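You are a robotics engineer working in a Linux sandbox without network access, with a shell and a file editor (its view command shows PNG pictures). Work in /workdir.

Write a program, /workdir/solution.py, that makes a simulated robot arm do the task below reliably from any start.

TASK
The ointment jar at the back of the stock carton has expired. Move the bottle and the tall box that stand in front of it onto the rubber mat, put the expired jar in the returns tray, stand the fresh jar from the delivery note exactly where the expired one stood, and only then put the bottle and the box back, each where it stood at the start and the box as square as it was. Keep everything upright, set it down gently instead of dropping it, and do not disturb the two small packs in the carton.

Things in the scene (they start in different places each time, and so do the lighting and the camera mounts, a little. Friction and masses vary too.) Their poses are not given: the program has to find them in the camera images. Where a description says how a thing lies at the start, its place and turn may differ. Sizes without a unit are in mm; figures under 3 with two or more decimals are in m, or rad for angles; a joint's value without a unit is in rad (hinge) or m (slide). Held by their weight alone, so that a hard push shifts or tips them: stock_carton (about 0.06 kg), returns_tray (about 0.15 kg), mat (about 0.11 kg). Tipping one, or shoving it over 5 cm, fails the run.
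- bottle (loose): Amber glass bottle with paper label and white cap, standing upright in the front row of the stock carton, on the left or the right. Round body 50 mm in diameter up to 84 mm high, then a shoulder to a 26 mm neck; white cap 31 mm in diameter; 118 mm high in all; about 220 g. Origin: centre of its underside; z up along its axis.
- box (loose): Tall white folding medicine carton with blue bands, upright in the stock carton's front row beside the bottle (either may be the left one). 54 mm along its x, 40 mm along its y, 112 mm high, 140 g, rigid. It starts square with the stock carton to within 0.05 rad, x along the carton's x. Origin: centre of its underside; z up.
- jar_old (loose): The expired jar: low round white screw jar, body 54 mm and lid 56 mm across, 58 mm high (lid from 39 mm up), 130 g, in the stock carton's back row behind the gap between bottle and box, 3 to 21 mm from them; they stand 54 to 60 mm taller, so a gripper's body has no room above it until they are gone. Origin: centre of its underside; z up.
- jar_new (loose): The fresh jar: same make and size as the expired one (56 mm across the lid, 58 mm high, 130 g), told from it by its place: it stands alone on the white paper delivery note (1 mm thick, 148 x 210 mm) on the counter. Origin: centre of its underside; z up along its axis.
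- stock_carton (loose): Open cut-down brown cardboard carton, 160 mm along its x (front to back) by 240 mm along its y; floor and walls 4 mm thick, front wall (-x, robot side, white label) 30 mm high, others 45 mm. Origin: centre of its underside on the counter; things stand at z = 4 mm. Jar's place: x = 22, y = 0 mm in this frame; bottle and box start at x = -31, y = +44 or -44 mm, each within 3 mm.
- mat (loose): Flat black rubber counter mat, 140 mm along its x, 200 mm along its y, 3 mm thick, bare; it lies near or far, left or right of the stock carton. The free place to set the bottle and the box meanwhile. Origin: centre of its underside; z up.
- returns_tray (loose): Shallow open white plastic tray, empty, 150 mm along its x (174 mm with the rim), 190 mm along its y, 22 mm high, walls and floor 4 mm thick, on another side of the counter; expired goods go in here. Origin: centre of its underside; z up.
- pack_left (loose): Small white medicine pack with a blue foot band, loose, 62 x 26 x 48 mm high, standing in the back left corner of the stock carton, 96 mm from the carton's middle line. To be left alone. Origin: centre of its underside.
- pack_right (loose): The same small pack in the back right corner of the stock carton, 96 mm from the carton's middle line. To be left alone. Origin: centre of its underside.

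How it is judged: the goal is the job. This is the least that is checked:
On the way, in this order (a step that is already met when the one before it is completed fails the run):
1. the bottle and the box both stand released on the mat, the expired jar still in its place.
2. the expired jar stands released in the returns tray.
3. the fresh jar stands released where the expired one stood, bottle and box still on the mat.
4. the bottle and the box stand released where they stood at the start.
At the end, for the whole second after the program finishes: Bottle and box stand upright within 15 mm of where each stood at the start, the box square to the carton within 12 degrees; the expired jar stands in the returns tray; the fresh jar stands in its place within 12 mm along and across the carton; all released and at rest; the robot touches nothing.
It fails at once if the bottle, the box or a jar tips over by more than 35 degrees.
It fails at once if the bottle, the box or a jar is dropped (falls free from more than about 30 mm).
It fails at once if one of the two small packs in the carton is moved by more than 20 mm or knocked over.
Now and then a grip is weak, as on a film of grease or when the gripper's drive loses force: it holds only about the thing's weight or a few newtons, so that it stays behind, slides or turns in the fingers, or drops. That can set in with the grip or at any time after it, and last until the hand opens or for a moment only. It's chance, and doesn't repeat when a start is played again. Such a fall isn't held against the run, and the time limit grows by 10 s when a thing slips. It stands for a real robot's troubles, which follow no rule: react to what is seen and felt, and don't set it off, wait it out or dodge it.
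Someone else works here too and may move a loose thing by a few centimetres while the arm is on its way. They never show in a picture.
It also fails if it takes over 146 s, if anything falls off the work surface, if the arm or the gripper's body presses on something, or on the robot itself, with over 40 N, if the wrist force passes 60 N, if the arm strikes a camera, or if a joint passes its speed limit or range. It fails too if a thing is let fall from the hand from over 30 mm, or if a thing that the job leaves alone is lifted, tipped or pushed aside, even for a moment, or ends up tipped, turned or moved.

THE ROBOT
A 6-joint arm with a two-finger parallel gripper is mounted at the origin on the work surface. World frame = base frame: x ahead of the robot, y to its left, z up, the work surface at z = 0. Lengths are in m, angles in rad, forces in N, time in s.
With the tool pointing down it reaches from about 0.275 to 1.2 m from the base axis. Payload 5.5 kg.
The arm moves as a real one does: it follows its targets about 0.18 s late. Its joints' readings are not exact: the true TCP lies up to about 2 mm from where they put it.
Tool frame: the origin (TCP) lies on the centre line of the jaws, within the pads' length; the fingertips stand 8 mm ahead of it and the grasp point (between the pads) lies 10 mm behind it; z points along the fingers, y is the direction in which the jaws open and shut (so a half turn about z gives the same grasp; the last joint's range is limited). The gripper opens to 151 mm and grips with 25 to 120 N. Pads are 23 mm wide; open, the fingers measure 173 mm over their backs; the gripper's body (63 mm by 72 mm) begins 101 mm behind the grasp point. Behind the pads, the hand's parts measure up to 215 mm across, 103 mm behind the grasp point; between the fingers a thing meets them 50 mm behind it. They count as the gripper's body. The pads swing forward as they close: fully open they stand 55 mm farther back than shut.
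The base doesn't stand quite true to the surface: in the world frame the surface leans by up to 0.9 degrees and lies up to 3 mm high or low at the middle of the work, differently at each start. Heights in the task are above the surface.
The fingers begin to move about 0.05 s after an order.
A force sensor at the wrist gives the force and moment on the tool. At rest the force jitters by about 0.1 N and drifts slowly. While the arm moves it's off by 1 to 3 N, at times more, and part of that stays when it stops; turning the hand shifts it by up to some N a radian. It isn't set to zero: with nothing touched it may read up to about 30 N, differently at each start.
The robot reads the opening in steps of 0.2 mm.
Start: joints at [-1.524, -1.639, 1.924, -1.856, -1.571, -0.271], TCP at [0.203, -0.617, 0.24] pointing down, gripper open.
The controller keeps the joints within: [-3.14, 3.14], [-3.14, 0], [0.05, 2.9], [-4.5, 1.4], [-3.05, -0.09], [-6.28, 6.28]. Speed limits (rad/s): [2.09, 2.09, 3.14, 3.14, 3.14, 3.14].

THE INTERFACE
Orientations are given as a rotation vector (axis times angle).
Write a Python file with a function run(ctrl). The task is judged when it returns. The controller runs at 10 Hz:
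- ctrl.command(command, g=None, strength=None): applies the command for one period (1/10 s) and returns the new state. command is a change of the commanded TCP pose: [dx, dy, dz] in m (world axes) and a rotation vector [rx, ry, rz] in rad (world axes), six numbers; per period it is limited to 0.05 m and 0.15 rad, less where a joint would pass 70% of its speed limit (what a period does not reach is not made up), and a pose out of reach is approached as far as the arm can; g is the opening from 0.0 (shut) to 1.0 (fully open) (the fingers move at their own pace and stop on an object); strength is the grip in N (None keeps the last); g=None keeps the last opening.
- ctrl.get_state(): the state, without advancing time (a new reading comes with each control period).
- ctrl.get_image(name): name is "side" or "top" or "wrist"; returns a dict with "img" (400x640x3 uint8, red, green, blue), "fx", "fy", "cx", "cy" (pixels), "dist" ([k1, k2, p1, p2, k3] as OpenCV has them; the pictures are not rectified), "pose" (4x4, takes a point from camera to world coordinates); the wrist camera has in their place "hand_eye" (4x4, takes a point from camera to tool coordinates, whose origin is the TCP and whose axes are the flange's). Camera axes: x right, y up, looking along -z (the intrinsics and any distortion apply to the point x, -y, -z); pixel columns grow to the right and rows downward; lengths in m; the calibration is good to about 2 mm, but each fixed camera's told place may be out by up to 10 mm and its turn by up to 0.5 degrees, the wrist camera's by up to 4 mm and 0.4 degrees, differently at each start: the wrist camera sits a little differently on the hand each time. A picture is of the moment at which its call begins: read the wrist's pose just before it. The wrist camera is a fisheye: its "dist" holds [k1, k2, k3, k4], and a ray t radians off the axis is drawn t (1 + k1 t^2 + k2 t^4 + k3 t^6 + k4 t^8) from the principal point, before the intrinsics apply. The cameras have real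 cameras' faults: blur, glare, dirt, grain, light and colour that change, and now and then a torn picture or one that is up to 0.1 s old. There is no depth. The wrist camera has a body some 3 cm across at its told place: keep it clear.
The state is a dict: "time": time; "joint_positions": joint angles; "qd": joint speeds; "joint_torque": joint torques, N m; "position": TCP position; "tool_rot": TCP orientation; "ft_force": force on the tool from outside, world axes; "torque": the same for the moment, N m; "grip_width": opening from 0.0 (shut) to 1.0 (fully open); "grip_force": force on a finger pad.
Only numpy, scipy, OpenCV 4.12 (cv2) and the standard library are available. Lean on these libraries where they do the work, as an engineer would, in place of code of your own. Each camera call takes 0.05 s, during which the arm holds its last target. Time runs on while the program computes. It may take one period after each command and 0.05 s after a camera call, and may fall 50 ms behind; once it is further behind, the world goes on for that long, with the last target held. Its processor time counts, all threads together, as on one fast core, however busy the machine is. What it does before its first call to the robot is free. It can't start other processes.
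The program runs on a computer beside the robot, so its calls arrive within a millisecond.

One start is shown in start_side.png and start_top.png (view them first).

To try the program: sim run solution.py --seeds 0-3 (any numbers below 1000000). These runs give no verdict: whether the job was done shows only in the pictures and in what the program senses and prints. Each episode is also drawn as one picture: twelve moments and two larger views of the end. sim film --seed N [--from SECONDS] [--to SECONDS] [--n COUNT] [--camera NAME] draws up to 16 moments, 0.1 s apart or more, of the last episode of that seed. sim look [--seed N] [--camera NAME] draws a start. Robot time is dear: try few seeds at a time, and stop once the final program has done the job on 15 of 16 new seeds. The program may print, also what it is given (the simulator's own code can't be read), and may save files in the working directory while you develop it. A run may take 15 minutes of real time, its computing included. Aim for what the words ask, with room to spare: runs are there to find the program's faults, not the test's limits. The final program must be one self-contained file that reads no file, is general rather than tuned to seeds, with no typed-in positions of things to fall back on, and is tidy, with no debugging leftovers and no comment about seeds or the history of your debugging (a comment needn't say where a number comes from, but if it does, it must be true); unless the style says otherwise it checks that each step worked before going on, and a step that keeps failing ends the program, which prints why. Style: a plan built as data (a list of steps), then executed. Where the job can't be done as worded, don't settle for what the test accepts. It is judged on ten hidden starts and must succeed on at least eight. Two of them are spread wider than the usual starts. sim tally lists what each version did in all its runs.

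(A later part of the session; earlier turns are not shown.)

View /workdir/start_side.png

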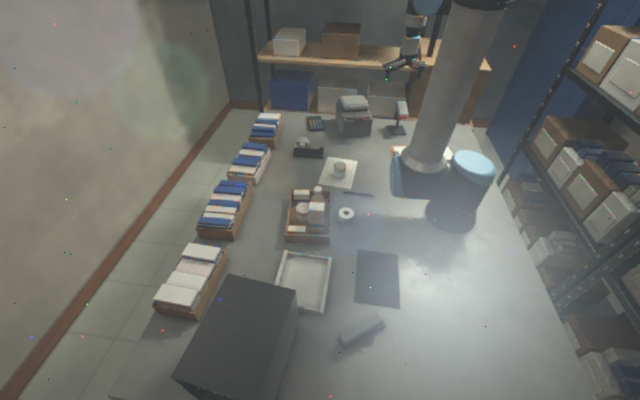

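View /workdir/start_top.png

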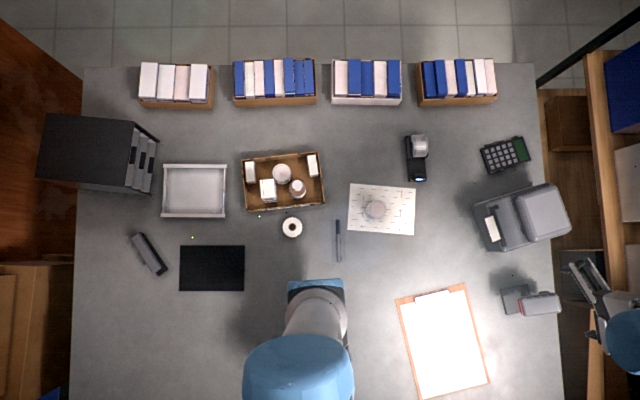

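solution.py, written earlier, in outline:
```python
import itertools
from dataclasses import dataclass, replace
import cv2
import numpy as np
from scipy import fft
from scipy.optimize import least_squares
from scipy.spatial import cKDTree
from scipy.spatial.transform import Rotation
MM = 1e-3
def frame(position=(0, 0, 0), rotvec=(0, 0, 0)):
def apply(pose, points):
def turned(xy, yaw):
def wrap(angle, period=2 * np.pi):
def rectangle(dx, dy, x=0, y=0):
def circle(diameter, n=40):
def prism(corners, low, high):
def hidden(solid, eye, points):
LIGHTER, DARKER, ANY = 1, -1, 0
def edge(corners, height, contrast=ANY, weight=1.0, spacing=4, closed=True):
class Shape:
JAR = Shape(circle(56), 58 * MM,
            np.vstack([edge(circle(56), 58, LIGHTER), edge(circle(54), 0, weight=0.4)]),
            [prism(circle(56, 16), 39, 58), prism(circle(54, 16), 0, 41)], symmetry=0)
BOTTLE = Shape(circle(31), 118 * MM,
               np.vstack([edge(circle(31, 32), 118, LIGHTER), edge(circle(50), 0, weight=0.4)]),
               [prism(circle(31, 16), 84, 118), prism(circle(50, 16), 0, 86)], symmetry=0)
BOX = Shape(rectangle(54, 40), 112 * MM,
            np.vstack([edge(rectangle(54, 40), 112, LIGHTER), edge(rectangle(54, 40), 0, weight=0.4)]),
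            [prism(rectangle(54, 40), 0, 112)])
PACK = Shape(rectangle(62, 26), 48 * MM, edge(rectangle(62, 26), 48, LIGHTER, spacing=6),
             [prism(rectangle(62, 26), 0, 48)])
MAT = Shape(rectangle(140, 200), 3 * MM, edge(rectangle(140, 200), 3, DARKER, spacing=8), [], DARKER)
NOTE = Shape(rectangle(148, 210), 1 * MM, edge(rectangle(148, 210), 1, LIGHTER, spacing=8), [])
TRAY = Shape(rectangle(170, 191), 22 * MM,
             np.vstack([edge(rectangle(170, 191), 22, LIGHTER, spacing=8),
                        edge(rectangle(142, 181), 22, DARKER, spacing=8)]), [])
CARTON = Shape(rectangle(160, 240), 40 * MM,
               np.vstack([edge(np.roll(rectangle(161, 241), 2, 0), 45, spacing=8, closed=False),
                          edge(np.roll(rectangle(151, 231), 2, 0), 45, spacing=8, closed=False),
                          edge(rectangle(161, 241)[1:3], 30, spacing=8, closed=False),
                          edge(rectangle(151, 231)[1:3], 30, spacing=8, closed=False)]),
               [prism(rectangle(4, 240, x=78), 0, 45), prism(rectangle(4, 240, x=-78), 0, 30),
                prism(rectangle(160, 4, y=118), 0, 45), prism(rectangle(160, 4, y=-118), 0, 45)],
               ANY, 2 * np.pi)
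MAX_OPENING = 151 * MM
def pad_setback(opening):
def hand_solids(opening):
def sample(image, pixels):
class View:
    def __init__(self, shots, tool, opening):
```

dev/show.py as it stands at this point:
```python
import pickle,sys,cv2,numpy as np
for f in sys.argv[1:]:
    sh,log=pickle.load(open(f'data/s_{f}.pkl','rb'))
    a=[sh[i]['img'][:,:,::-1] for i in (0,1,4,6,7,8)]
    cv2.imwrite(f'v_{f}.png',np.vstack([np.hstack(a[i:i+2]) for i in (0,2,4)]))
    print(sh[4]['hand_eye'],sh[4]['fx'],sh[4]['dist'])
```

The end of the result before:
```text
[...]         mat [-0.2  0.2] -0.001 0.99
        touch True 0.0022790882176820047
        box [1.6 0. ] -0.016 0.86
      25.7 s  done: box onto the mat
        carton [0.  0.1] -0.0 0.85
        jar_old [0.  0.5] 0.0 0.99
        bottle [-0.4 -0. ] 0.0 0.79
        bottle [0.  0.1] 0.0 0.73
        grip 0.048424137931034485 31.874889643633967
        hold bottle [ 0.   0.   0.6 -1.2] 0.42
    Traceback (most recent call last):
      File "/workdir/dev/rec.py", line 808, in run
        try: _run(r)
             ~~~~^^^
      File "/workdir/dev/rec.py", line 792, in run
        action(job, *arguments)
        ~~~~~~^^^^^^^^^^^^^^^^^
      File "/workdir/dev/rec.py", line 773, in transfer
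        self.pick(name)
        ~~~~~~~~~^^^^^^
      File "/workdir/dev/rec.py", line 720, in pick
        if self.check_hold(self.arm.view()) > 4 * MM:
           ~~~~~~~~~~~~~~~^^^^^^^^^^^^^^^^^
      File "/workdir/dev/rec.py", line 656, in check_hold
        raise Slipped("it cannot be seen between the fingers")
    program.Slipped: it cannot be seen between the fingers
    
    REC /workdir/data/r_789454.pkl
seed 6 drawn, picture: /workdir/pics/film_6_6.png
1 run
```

```bash
cd /workdir; cat > dev/sheet.py <<'E'
import pickle,sys,cv2,numpy as np
sh,log=pickle.load(open(f'data/seed{sys.argv[1]}.pkl','rb'))
t0,t1=(float(sys.argv[2]),float(sys.argv[3])) if len(sys.argv)>2 else (0,999)
a=[];last=-9
for s in sh:
    t=s['state']['time']
    if t0<=t<=t1 and t-last>0.25:
        im=cv2.normalize(cv2.medianBlur(s['img'][:,:,::-1].copy(),3),None,0,255,cv2.NORM_MINMAX); cv2.putText(im,f'{t:.1f}',(5,25),0,.8,(0,255,255),2); a.append(im); last=t
a=a[:12]
while len(a)%3: a.append(0*a[0])
cv2.imwrite('z.png',np.vstack([np.hstack(a[i:i+3]) for i in range(0,len(a),3)]))
E
cat > dev/trace.py <<'E'
import pickle,sys,numpy as np
np.set_printoptions(precision=1,suppress=True,linewidth=170)
sh,log=pickle.load(open(f'data/seed{sys.argv[1]}.pkl','rb'))
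f0=log[0][0]['ft_force']
for s,d,g in log:
    if float(sys.argv[2])<=s['time']<=float(sys.argv[3]): print(f"{s['time']:.2f}",s['position']*1000,d[:3]*1000,'F',s['ft_force']-f0,f"w {s['grip_width']*151:.1f} gf {s['grip_force']:.1f}")
E
python3 dev/sheet.py 6 8 40; python3 dev/trace.py 6 14.5 25
```

View /workdir/z.png

```text
14.72 [637.7  14.4 166.6] [-0.  -0.  -4.4] F [-1.8 -0.   1.1] w 64.1 gf 0.0
14.82 [637.8  14.4 164.1] [-0.1 -0.  -9.6] F [-2.4 -0.3  1.6] w 64.1 gf 0.0
14.92 [637.8  14.3 157.9] [-0.1 -0.  -9.6] F [-2.6 -0.3  1.1] w 64.1 gf 0.0
15.02 [637.6  14.3 149.8] [-0.  -0.  -4.4] F [-2.6 -0.2  0.6] w 64.1 gf 0.0
15.12 [637.4  14.3 143.4] [0. 0. 0.] F [-1.8 -0.1  0.3] w 64.1 gf 0.0
15.22 [637.3  14.3 140.4] [0. 0. 0.] F [-1.7 -0.3  0.5] w 64.1 gf 0.0
15.32 [637.3  14.3 139.3] [0. 0. 0.] F [-1.9 -0.3  0.7] w 64.1 gf 0.0
15.42 [637.4  14.3 139. ] [0. 0. 0.] F [-1.9 -0.1  0.9] w 64.1 gf 0.0
15.67 [637.4  14.3 138.7] [-0.   0.  -2.2] F [-2.  -0.   1.2] w 64.1 gf 0.0
15.77 [637.5  14.3 137.4] [-0.   0.  -5.7] F [-1.9 -0.5  1. ] w 64.1 gf 0.0
15.87 [637.6  14.3 133.8] [-0.   0.  -8.1] F [-1.8 -0.8  0.9] w 64.1 gf 0.0
15.97 [637.6  14.3 127.5] [-0.   0.  -9.3] F [-2.5 -0.3  1.4] w 64.1 gf 0.0
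16.07 [637.5  14.3 119.5] [-0.   0.  -9.3] F [-2.6  0.2  0.9] w 64.1 gf 0.0
16.17 [637.5  14.3 110.7] [-0.   0.  -8.1] F [-2.6 -0.5  0.6] w 64.1 gf 0.0
16.27 [637.4  14.4 102.4] [-0.   0.  -5.7] F [-1.6 -0.6 -0. ] w 64.1 gf 0.0
16.37 [637.3  14.4  95.5] [-0.   0.  -2.2] F [-2.  -0.4  0.2] w 64.1 gf 0.0
16.47 [637.2  14.4  91.2] [0. 0. 0.] F [-1.7 -0.2  0.1] w 64.1 gf 0.0
16.57 [637.2  14.5  89.2] [0. 0. 0.] F [-1.7 -0.2  0.4] w 64.1 gf 0.0
16.67 [637.3  14.5  88.6] [0. 0. 0.] F [-1.8 -0.3  0.6] w 64.1 gf 0.0
16.77 [637.4  14.4  88.4] [0. 0. 0.] F [-1.7 -0.6  0.2] w 57.6 gf 0.0
16.87 [637.4  14.4  88.3] [0. 0. 0.] F [-1.8 -0.4  0.7] w 41.7 gf 0.0
16.97 [637.7  14.4  88.6] [0. 0. 0.] F [-1.4 -0.4  2.4] w 39.2 gf 30.8
17.07 [637.6  14.4  88.5] [0. 0. 0.] F [-1.1 -0.5  2.8] w 39.2 gf 30.8
17.17 [637.5  14.4  88.6] [0.  0.  3.1] F [-2.1 -0.2 -1.1] w 39.2 gf 30.5
17.27 [637.1  14.5  90. ] [0.  0.  5.8] F [-2.3  0.  -1.3] w 39.2 gf 30.5
17.37 [637.1  14.5  93.7] [0.  0.  3.1] F [-2.5 -0.1 -0.7] w 39.2 gf 30.5
17.47 [637.3  14.4  97.3] [0. 0. 0.] F [-1.9 -0.3 -0.7] w 39.2 gf 30.5
17.57 [637.3  14.4  99.2] [0. 0. 0.] F [-1.8 -0.1 -0.9] w 39.2 gf 30.5
17.67 [637.3  14.4  99.8] [0. 0. 0.] F [-2.2 -0.1 -1.2] w 39.2 gf 30.5
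17.77 [637.2  14.5 100. ] [0. 0. 0.] F [-2.1  0.1 -0.8] w 39.2 gf 30.5
18.19 [637.1  14.5 100.4] [0.  0.  5.9] F [-2.1 -0.2 -1.6] w 39.2 gf 30.5
18.29 [637.   14.5 103.9] [ 0.   0.  15.6] F [-1.8 -0.3 -2.4] w 39.2 gf 30.5
18.39 [636.9  14.5 113.9] [ 0.   0.  22.1] F [-1.8 -0.5 -2.1] w 39.2 gf 30.5
18.49 [637.2  14.4 130.7] [ 0.   0.  25.3] F [-2.1  0.2 -1.7] w 39.2 gf 30.5
18.59 [637.6  14.4 152.5] [ 0.   0.  25.3] F [-1.   0.1 -1. ] w 39.2 gf 30.5
18.69 [637.8  14.3 176.3] [ 0.   0.  22.1] F [-1.4 -0.5 -0. ] w 39.2 gf 30.5
18.79 [638.   14.3 199.4] [ 0.   0.  15.6] F [-2.5  0.2  1.4] w 39.2 gf 30.5
18.89 [638.   14.3 218.2] [0.  0.  5.9] F [-2.4 -0.3  0.6] w 39.2 gf 30.5
18.99 [637.9  13.8 230.1] [ 0.1 -7.1 -0. ] F [-2.2  0.6  1. ] w 39.2 gf 30.5
19.09 [637.7   9.5 235.4] [ -0.1 -19.7  -0.1] F [-2.5  1.8 -0. ] w 39.2 gf 30.5
19.19 [637.5  -3.2 237.1] [ -1.3 -29.7  -0.1] F [-2.9  2.  -0. ] w 39.2 gf 30.5
19.29 [636.8 -25.5 237.6] [ -3.6 -37.1  -0.2] F [-2.4  2.3 -1.2] w 39.2 gf 30.5
19.39 [634.7 -56.3 237.7] [ -6.7 -41.7  -0.2] F [-1.7  0.9 -0.5] w 39.2 gf 30.5
19.49 [630.3 -93.5 237.6] [-10.1 -43.6  -0.2] F [-1.3  1.3 -0.5] w 39.2 gf 30.5
19.59 [ 622.7 -134.5  237.5] [-13.2 -42.8  -0.2] F [-0.9  0.   0.7] w 39.2 gf 30.5
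19.69 [ 612.  -176.6  237.3] [-15.1 -39.4  -0.2] F [-1.6  0.7  0.8] w 39.2 gf 30.5
19.79 [ 598.7 -217.3  237.1] [-15.5 -33.8  -0.2] F [-0.8 -1.8 -1.6] w 39.2 gf 30.5
19.89 [ 584.  -254.   236.9] [-13.7 -26.3  -0.1] F [-2.5 -1.5 -0.8] w 39.2 gf 30.5
19.99 [ 569.6 -284.6  236.8] [ -9.8 -17.   -0.1] F [-2.5 -1.3  0.2] w 39.2 gf 30.5
20.09 [ 557.6 -307.3  236.7] [-3.7 -6.1 -0. ] F [-3.  -2.4 -0.4] w 39.2 gf 30.5
20.19 [ 550.  -320.6  236.6] [0. 0. 0.] F [-2.9 -1.9 -0.1] w 39.2 gf 30.5
20.29 [ 546.4 -326.5  236.6] [0. 0. 0.] F [-2.8 -1.2 -0.4] w 39.2 gf 30.5
20.39 [ 545.2 -328.6  236.5] [0. 0. 0.] F [-2.6 -0.2 -0.6] w 39.2 gf 30.5
20.49 [ 544.7 -329.4  236.6] [0. 0. 0.] F [-2.3  0.1 -0.4] w 39.2 gf 30.5
20.59 [ 544.6 -329.6  236.6] [0. 0. 0.] F [-2.1 -0.  -0.3] w 39.2 gf 30.5
21.07 [ 544.5 -329.8  236.4] [-0.  -0.  -3.5] F [-2.  -0.4 -0.6] w 39.2 gf 30.5
21.18 [ 544.6 -329.8  234.3] [-0.1 -0.  -9.5] F [-2.2 -0.3 -0.2] w 39.2 gf 30.5
21.27 [ 544.6 -330.   228.3] [ -0.1  -0.1 -13.9] F [-1.9  0.3  0. ] w 39.2 gf 30.5
21.38 [ 544.5 -330.   217.6] [ -0.2  -0.1 -16.9] F [-1.3  0.2  0.3] w 39.2 gf 30.5
21.48 [ 544.5 -330.1  203.4] [ -0.2  -0.1 -18.4] F [-1.7  0.4  0.1] w 39.2 gf 30.5
21.57 [ 544.3 -330.3  186.7] [ -0.2  -0.1 -18.4] F [-1.9 -0.8 -0. ] w 39.2 gf 30.5
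21.68 [ 544.2 -330.4  168.9] [ -0.2  -0.1 -16.9] F [-2.1 -0.3 -0.6] w 39.2 gf 30.5
21.77 [ 543.9 -330.4  151.6] [ -0.1  -0.1 -13.9] F [-2.1 -0.1 -0.6] w 39.2 gf 30.5
21.88 [ 543.7 -330.3  136.2] [-0.1 -0.  -9.5] F [-1.9 -0.1 -0.3] w 39.2 gf 30.5
21.98 [ 543.5 -330.3  124.3] [-0.  -0.  -3.5] F [-2.   0.5 -2. ] w 39.2 gf 30.5
22.07 [ 543.2 -330.2  116.9] [0. 0. 0.] F [-2.5 -0.1 -1.7] w 39.2 gf 30.5
22.18 [ 543.2 -330.3  113.7] [0. 0. 0.] F [-2.3 -0.1 -0.9] w 39.2 gf 30.5
22.27 [ 543.3 -330.2  112.6] [0. 0. 0.] F [-2.5 -0.2 -0.5] w 39.2 gf 30.5
22.38 [ 543.3 -330.3  112.3] [0. 0. 0.] F [-2.3 -0.4 -0.5] w 39.2 gf 30.5
22.94 [ 543.3 -330.4  111.9] [-0.   0.  -1.7] F [-2.5 -0.  -0.5] w 39.2 gf 30.5
23.04 [ 543.4 -330.4  111. ] [-0.1  0.  -4.2] F [-2.  -0.3 -0. ] w 39.2 gf 30.5
23.14 [ 543.3 -330.4  108.3] [-0.1  0.1 -5.4] F [-2.4 -0.3 -0.9] w 39.2 gf 30.5
23.24 [ 543.2 -330.3  104.1] [-0.1  0.1 -5.4] F [-2.  -0.6 -0.5] w 39.2 gf 30.5
23.34 [ 543.1 -330.2   99.1] [-0.1  0.  -4.2] F [-2.   0.  -0.7] w 39.2 gf 30.5
23.44 [ 543.  -330.1   94.7] [-0.   0.  -1.7] F [-2.4 -0.2 -1.3] w 39.2 gf 30.5
23.54 [ 542.9 -330.    91.6] [0. 0. 0.] F [-2.1 -0.6 -1. ] w 39.2 gf 30.5
23.64 [ 542.9 -330.1   90.3] [0. 0. 0.] F [-1.9 -0.2 -0.3] w 39.2 gf 30.5
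23.74 [ 542.9 -330.1   89.8] [0. 0. 0.] F [-2.1 -0.1 -0.7] w 39.2 gf 30.5
23.84 [ 543.  -330.1   89.6] [ 0.   0.  -0.8] F [-2.2  0.2 -0.6] w 39.2 gf 30.5
23.94 [ 542.9 -330.1   89.2] [ 0.   0.  -0.8] F [-1.9 -0.3 -0.7] w 39.2 gf 30.5
24.04 [ 543.  -330.1   88.5] [ 0.   0.  -0.8] F [-1.6 -0.   1.9] w 39.2 gf 30.7
24.14 [ 543.3 -330.3   88.2] [ 0.   0.  -0.8] F [-2.   2.3 10.6] w 39.2 gf 31.6
24.24 [ 543.6 -330.5   88. ] [0.  0.  1.6] F [-2.9  4.1 15.8] w 39.2 gf 32.2
24.34 [ 543.2 -330.3   88. ] [0. 0. 0.] F [-1.9 -0.2  0.9] w 45.7 gf 0.0
24.44 [ 543.1 -330.2   88. ] [0. 0. 0.] F [-2.1 -0.5  0.7] w 61.6 gf 0.0
24.54 [ 543.  -330.2   88.1] [0. 0. 0.] F [-2.  -0.3  0.8] w 63.3 gf 0.0
24.64 [ 543.1 -330.2   88.2] [0. 0. 0.] F [-2.1 -0.4  0.7] w 63.3 gf 0.0
24.74 [ 543.  -330.1   88.5] [0.  0.  5.7] F [-2.4 -0.4  0.1] w 63.3 gf 0.0
24.84 [ 542.8 -330.    91.8] [ 0.   0.  14.4] F [-2.   0.2 -0.8] w 63.3 gf 0.0
24.94 [ 542.9 -330.   101. ] [ 0.   0.  18.7] F [-1.4 -0.4 -0.5] w 63.3 gf 0.0
```

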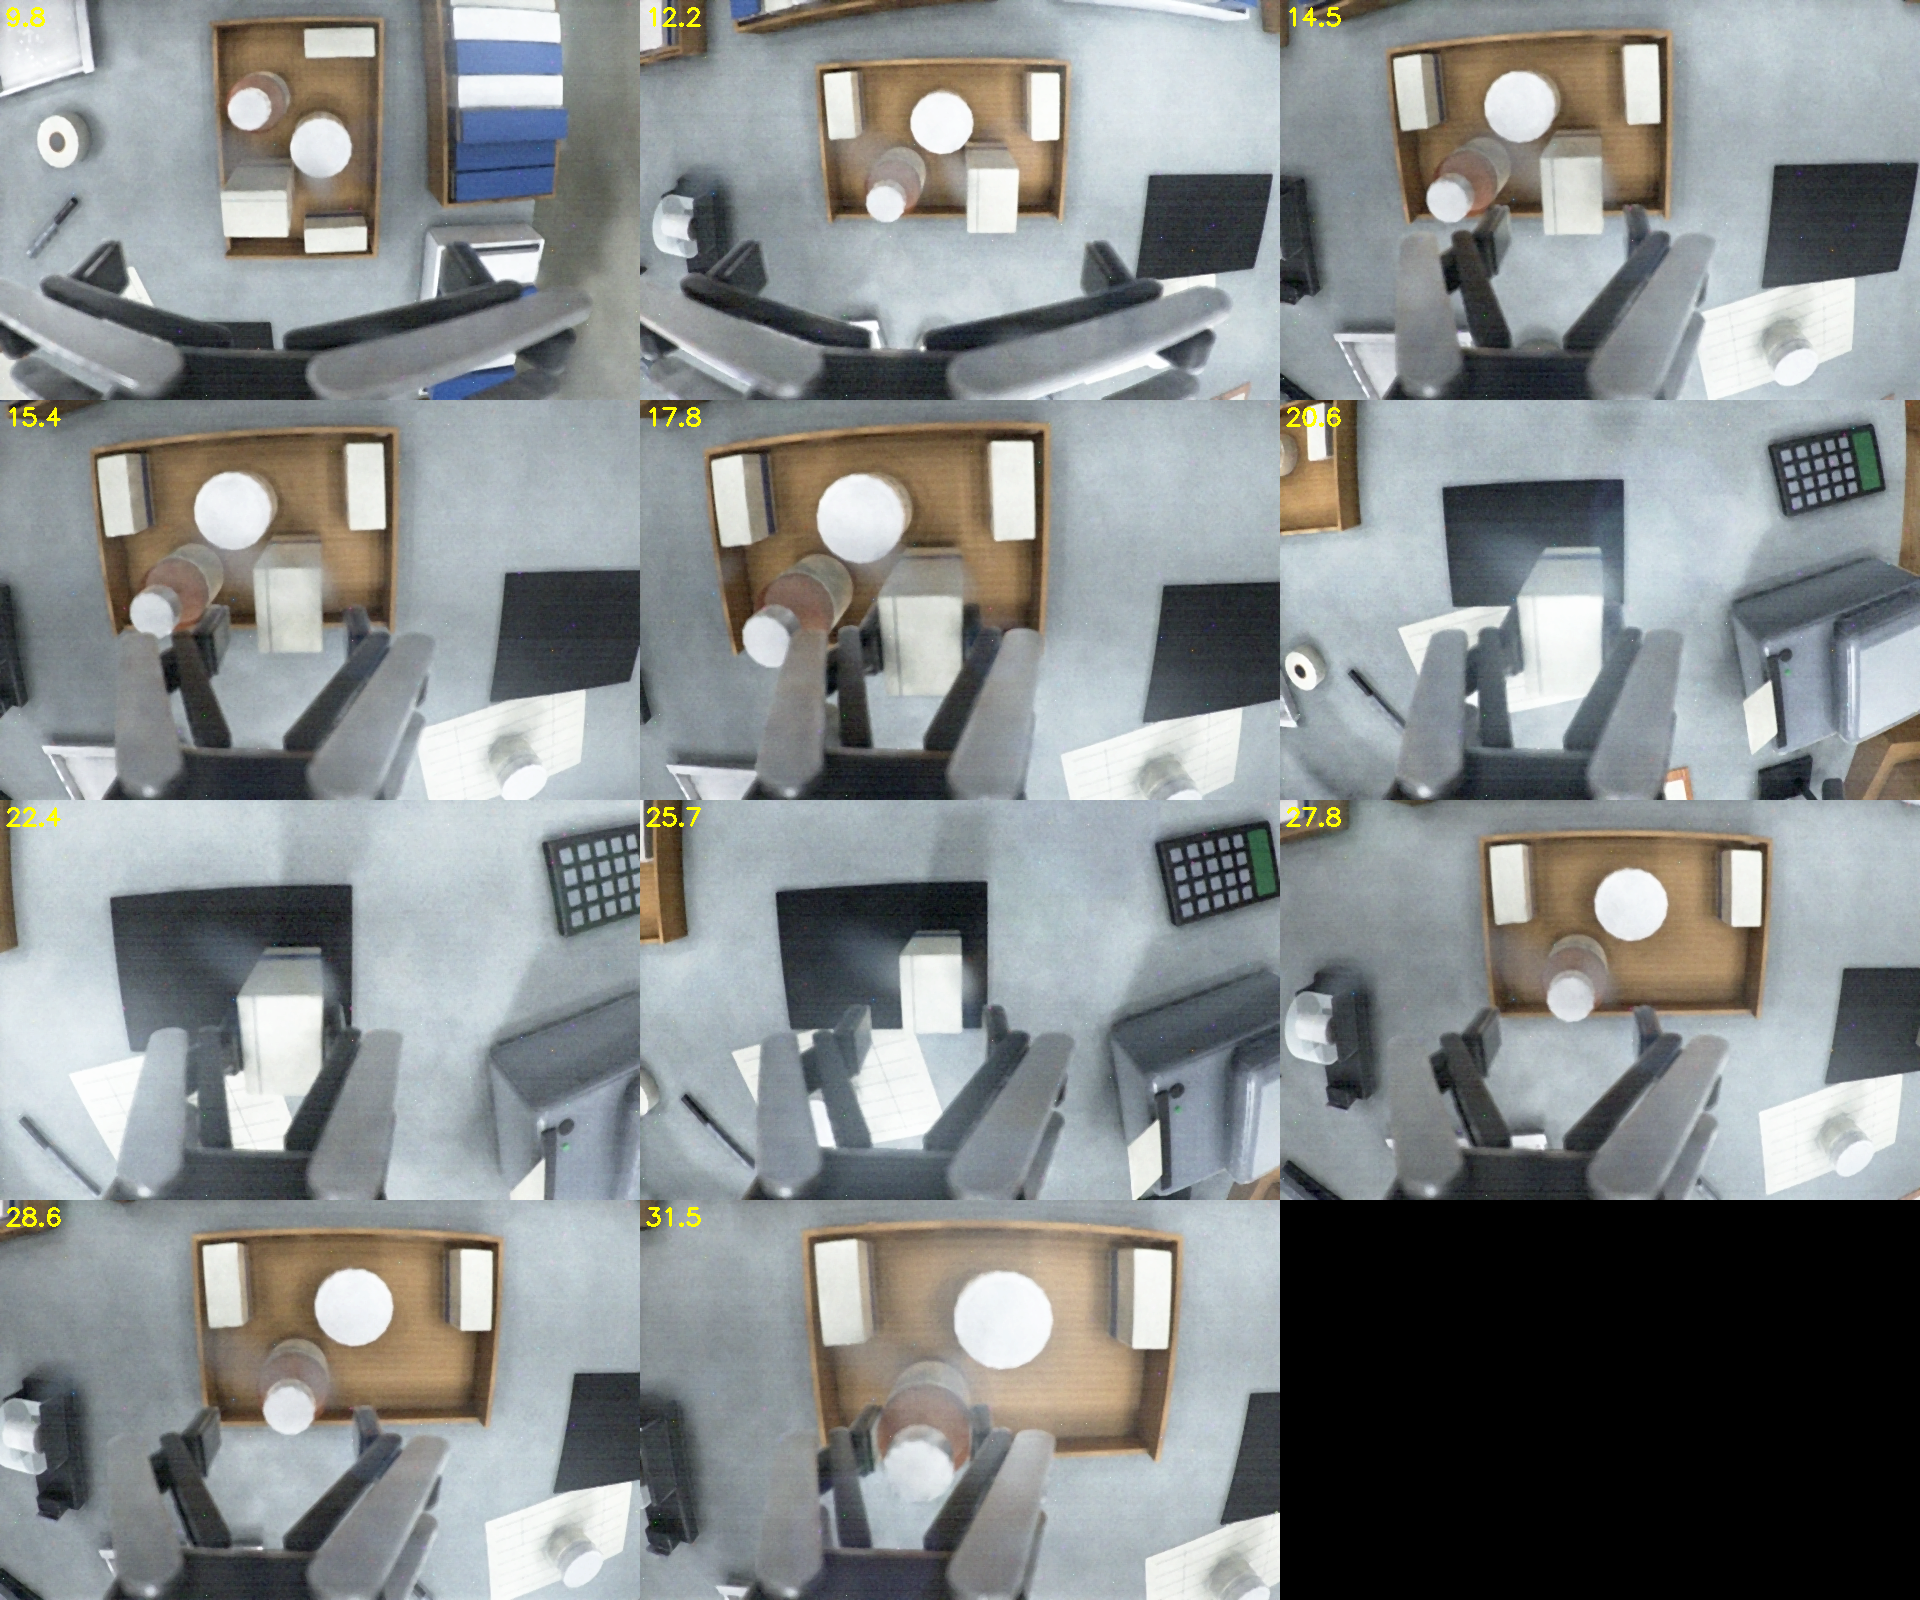

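```bash
cd /workdir; cat > dev/t3.py <<'E'
import sys,pickle,time; sys.path.insert(0,'.')
from solution import *
np.set_printoptions(precision=4,suppress=True,linewidth=150)
def mk(sh):
    s=sh['state']; return View([sh],frame(s['position'],s['tool_rot']),s['grip_width']*MAX_OPENING)
out=[]
for f,side,vi in ((349977,-1,6),(337285,-1,8),(337285,-1,7),(364987,-1,6),(388085,1,8)):
    sh,log=pickle.load(open(f'data/s_{f}.pkl','rb'))
    V=[mk(sh[i]) for i in (4,6,7,8)]; v=mk(sh[vi])
    sc=Scene()
    c=max(sc.candidates(Thing(CARTON,WORK_MIDDLE,0),V[:3],WORK_REACH,np.pi/2,.004),key=lambda t:t.score)
    sc.things['carton']=c
    for n,S,xy in (('jar',JAR,(22,0)),('bottle',BOTTLE,(-31,44*side)),('box',BOX,(-31,-44*side))):
        sc.things[n]=Thing(S,c.to_world(np.array(xy)*MM),c.yaw,'carton')
    sc.calibrate(V)
    row=[]
    for n,r in (('bottle',.025),('jar',.027)):
        T=sc.pose(sc.things[n]); cam=v.camera(sc.mount); e=apply(np.linalg.inv(T),cam[:3,3]); a0=np.arctan2(e[1],e[0])
        A,Z=np.meshgrid(a0+np.linspace(-1.2,1.2,160),np.arange(90,-10,-.25)*MM)
        P=apply(T,np.dstack([r*np.cos(A),r*np.sin(A),Z]))
        im=sample(v.rgb,v.pixels(apply(np.linalg.inv(cam),P)))[...,::-1]; im=cv2.normalize(im,None,0,255,cv2.NORM_MINMAX)
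        for z in range(0,90,10): cv2.putText(im,f'-{z}',(0,(90-z)*4+3),0,.35,(0,0,255))
        row.append(im)
    out.append(np.vstack(row))
cv2.imwrite('z.png',np.hstack(out))
E
python3 dev/t3.py
```

View /workdir/z.png

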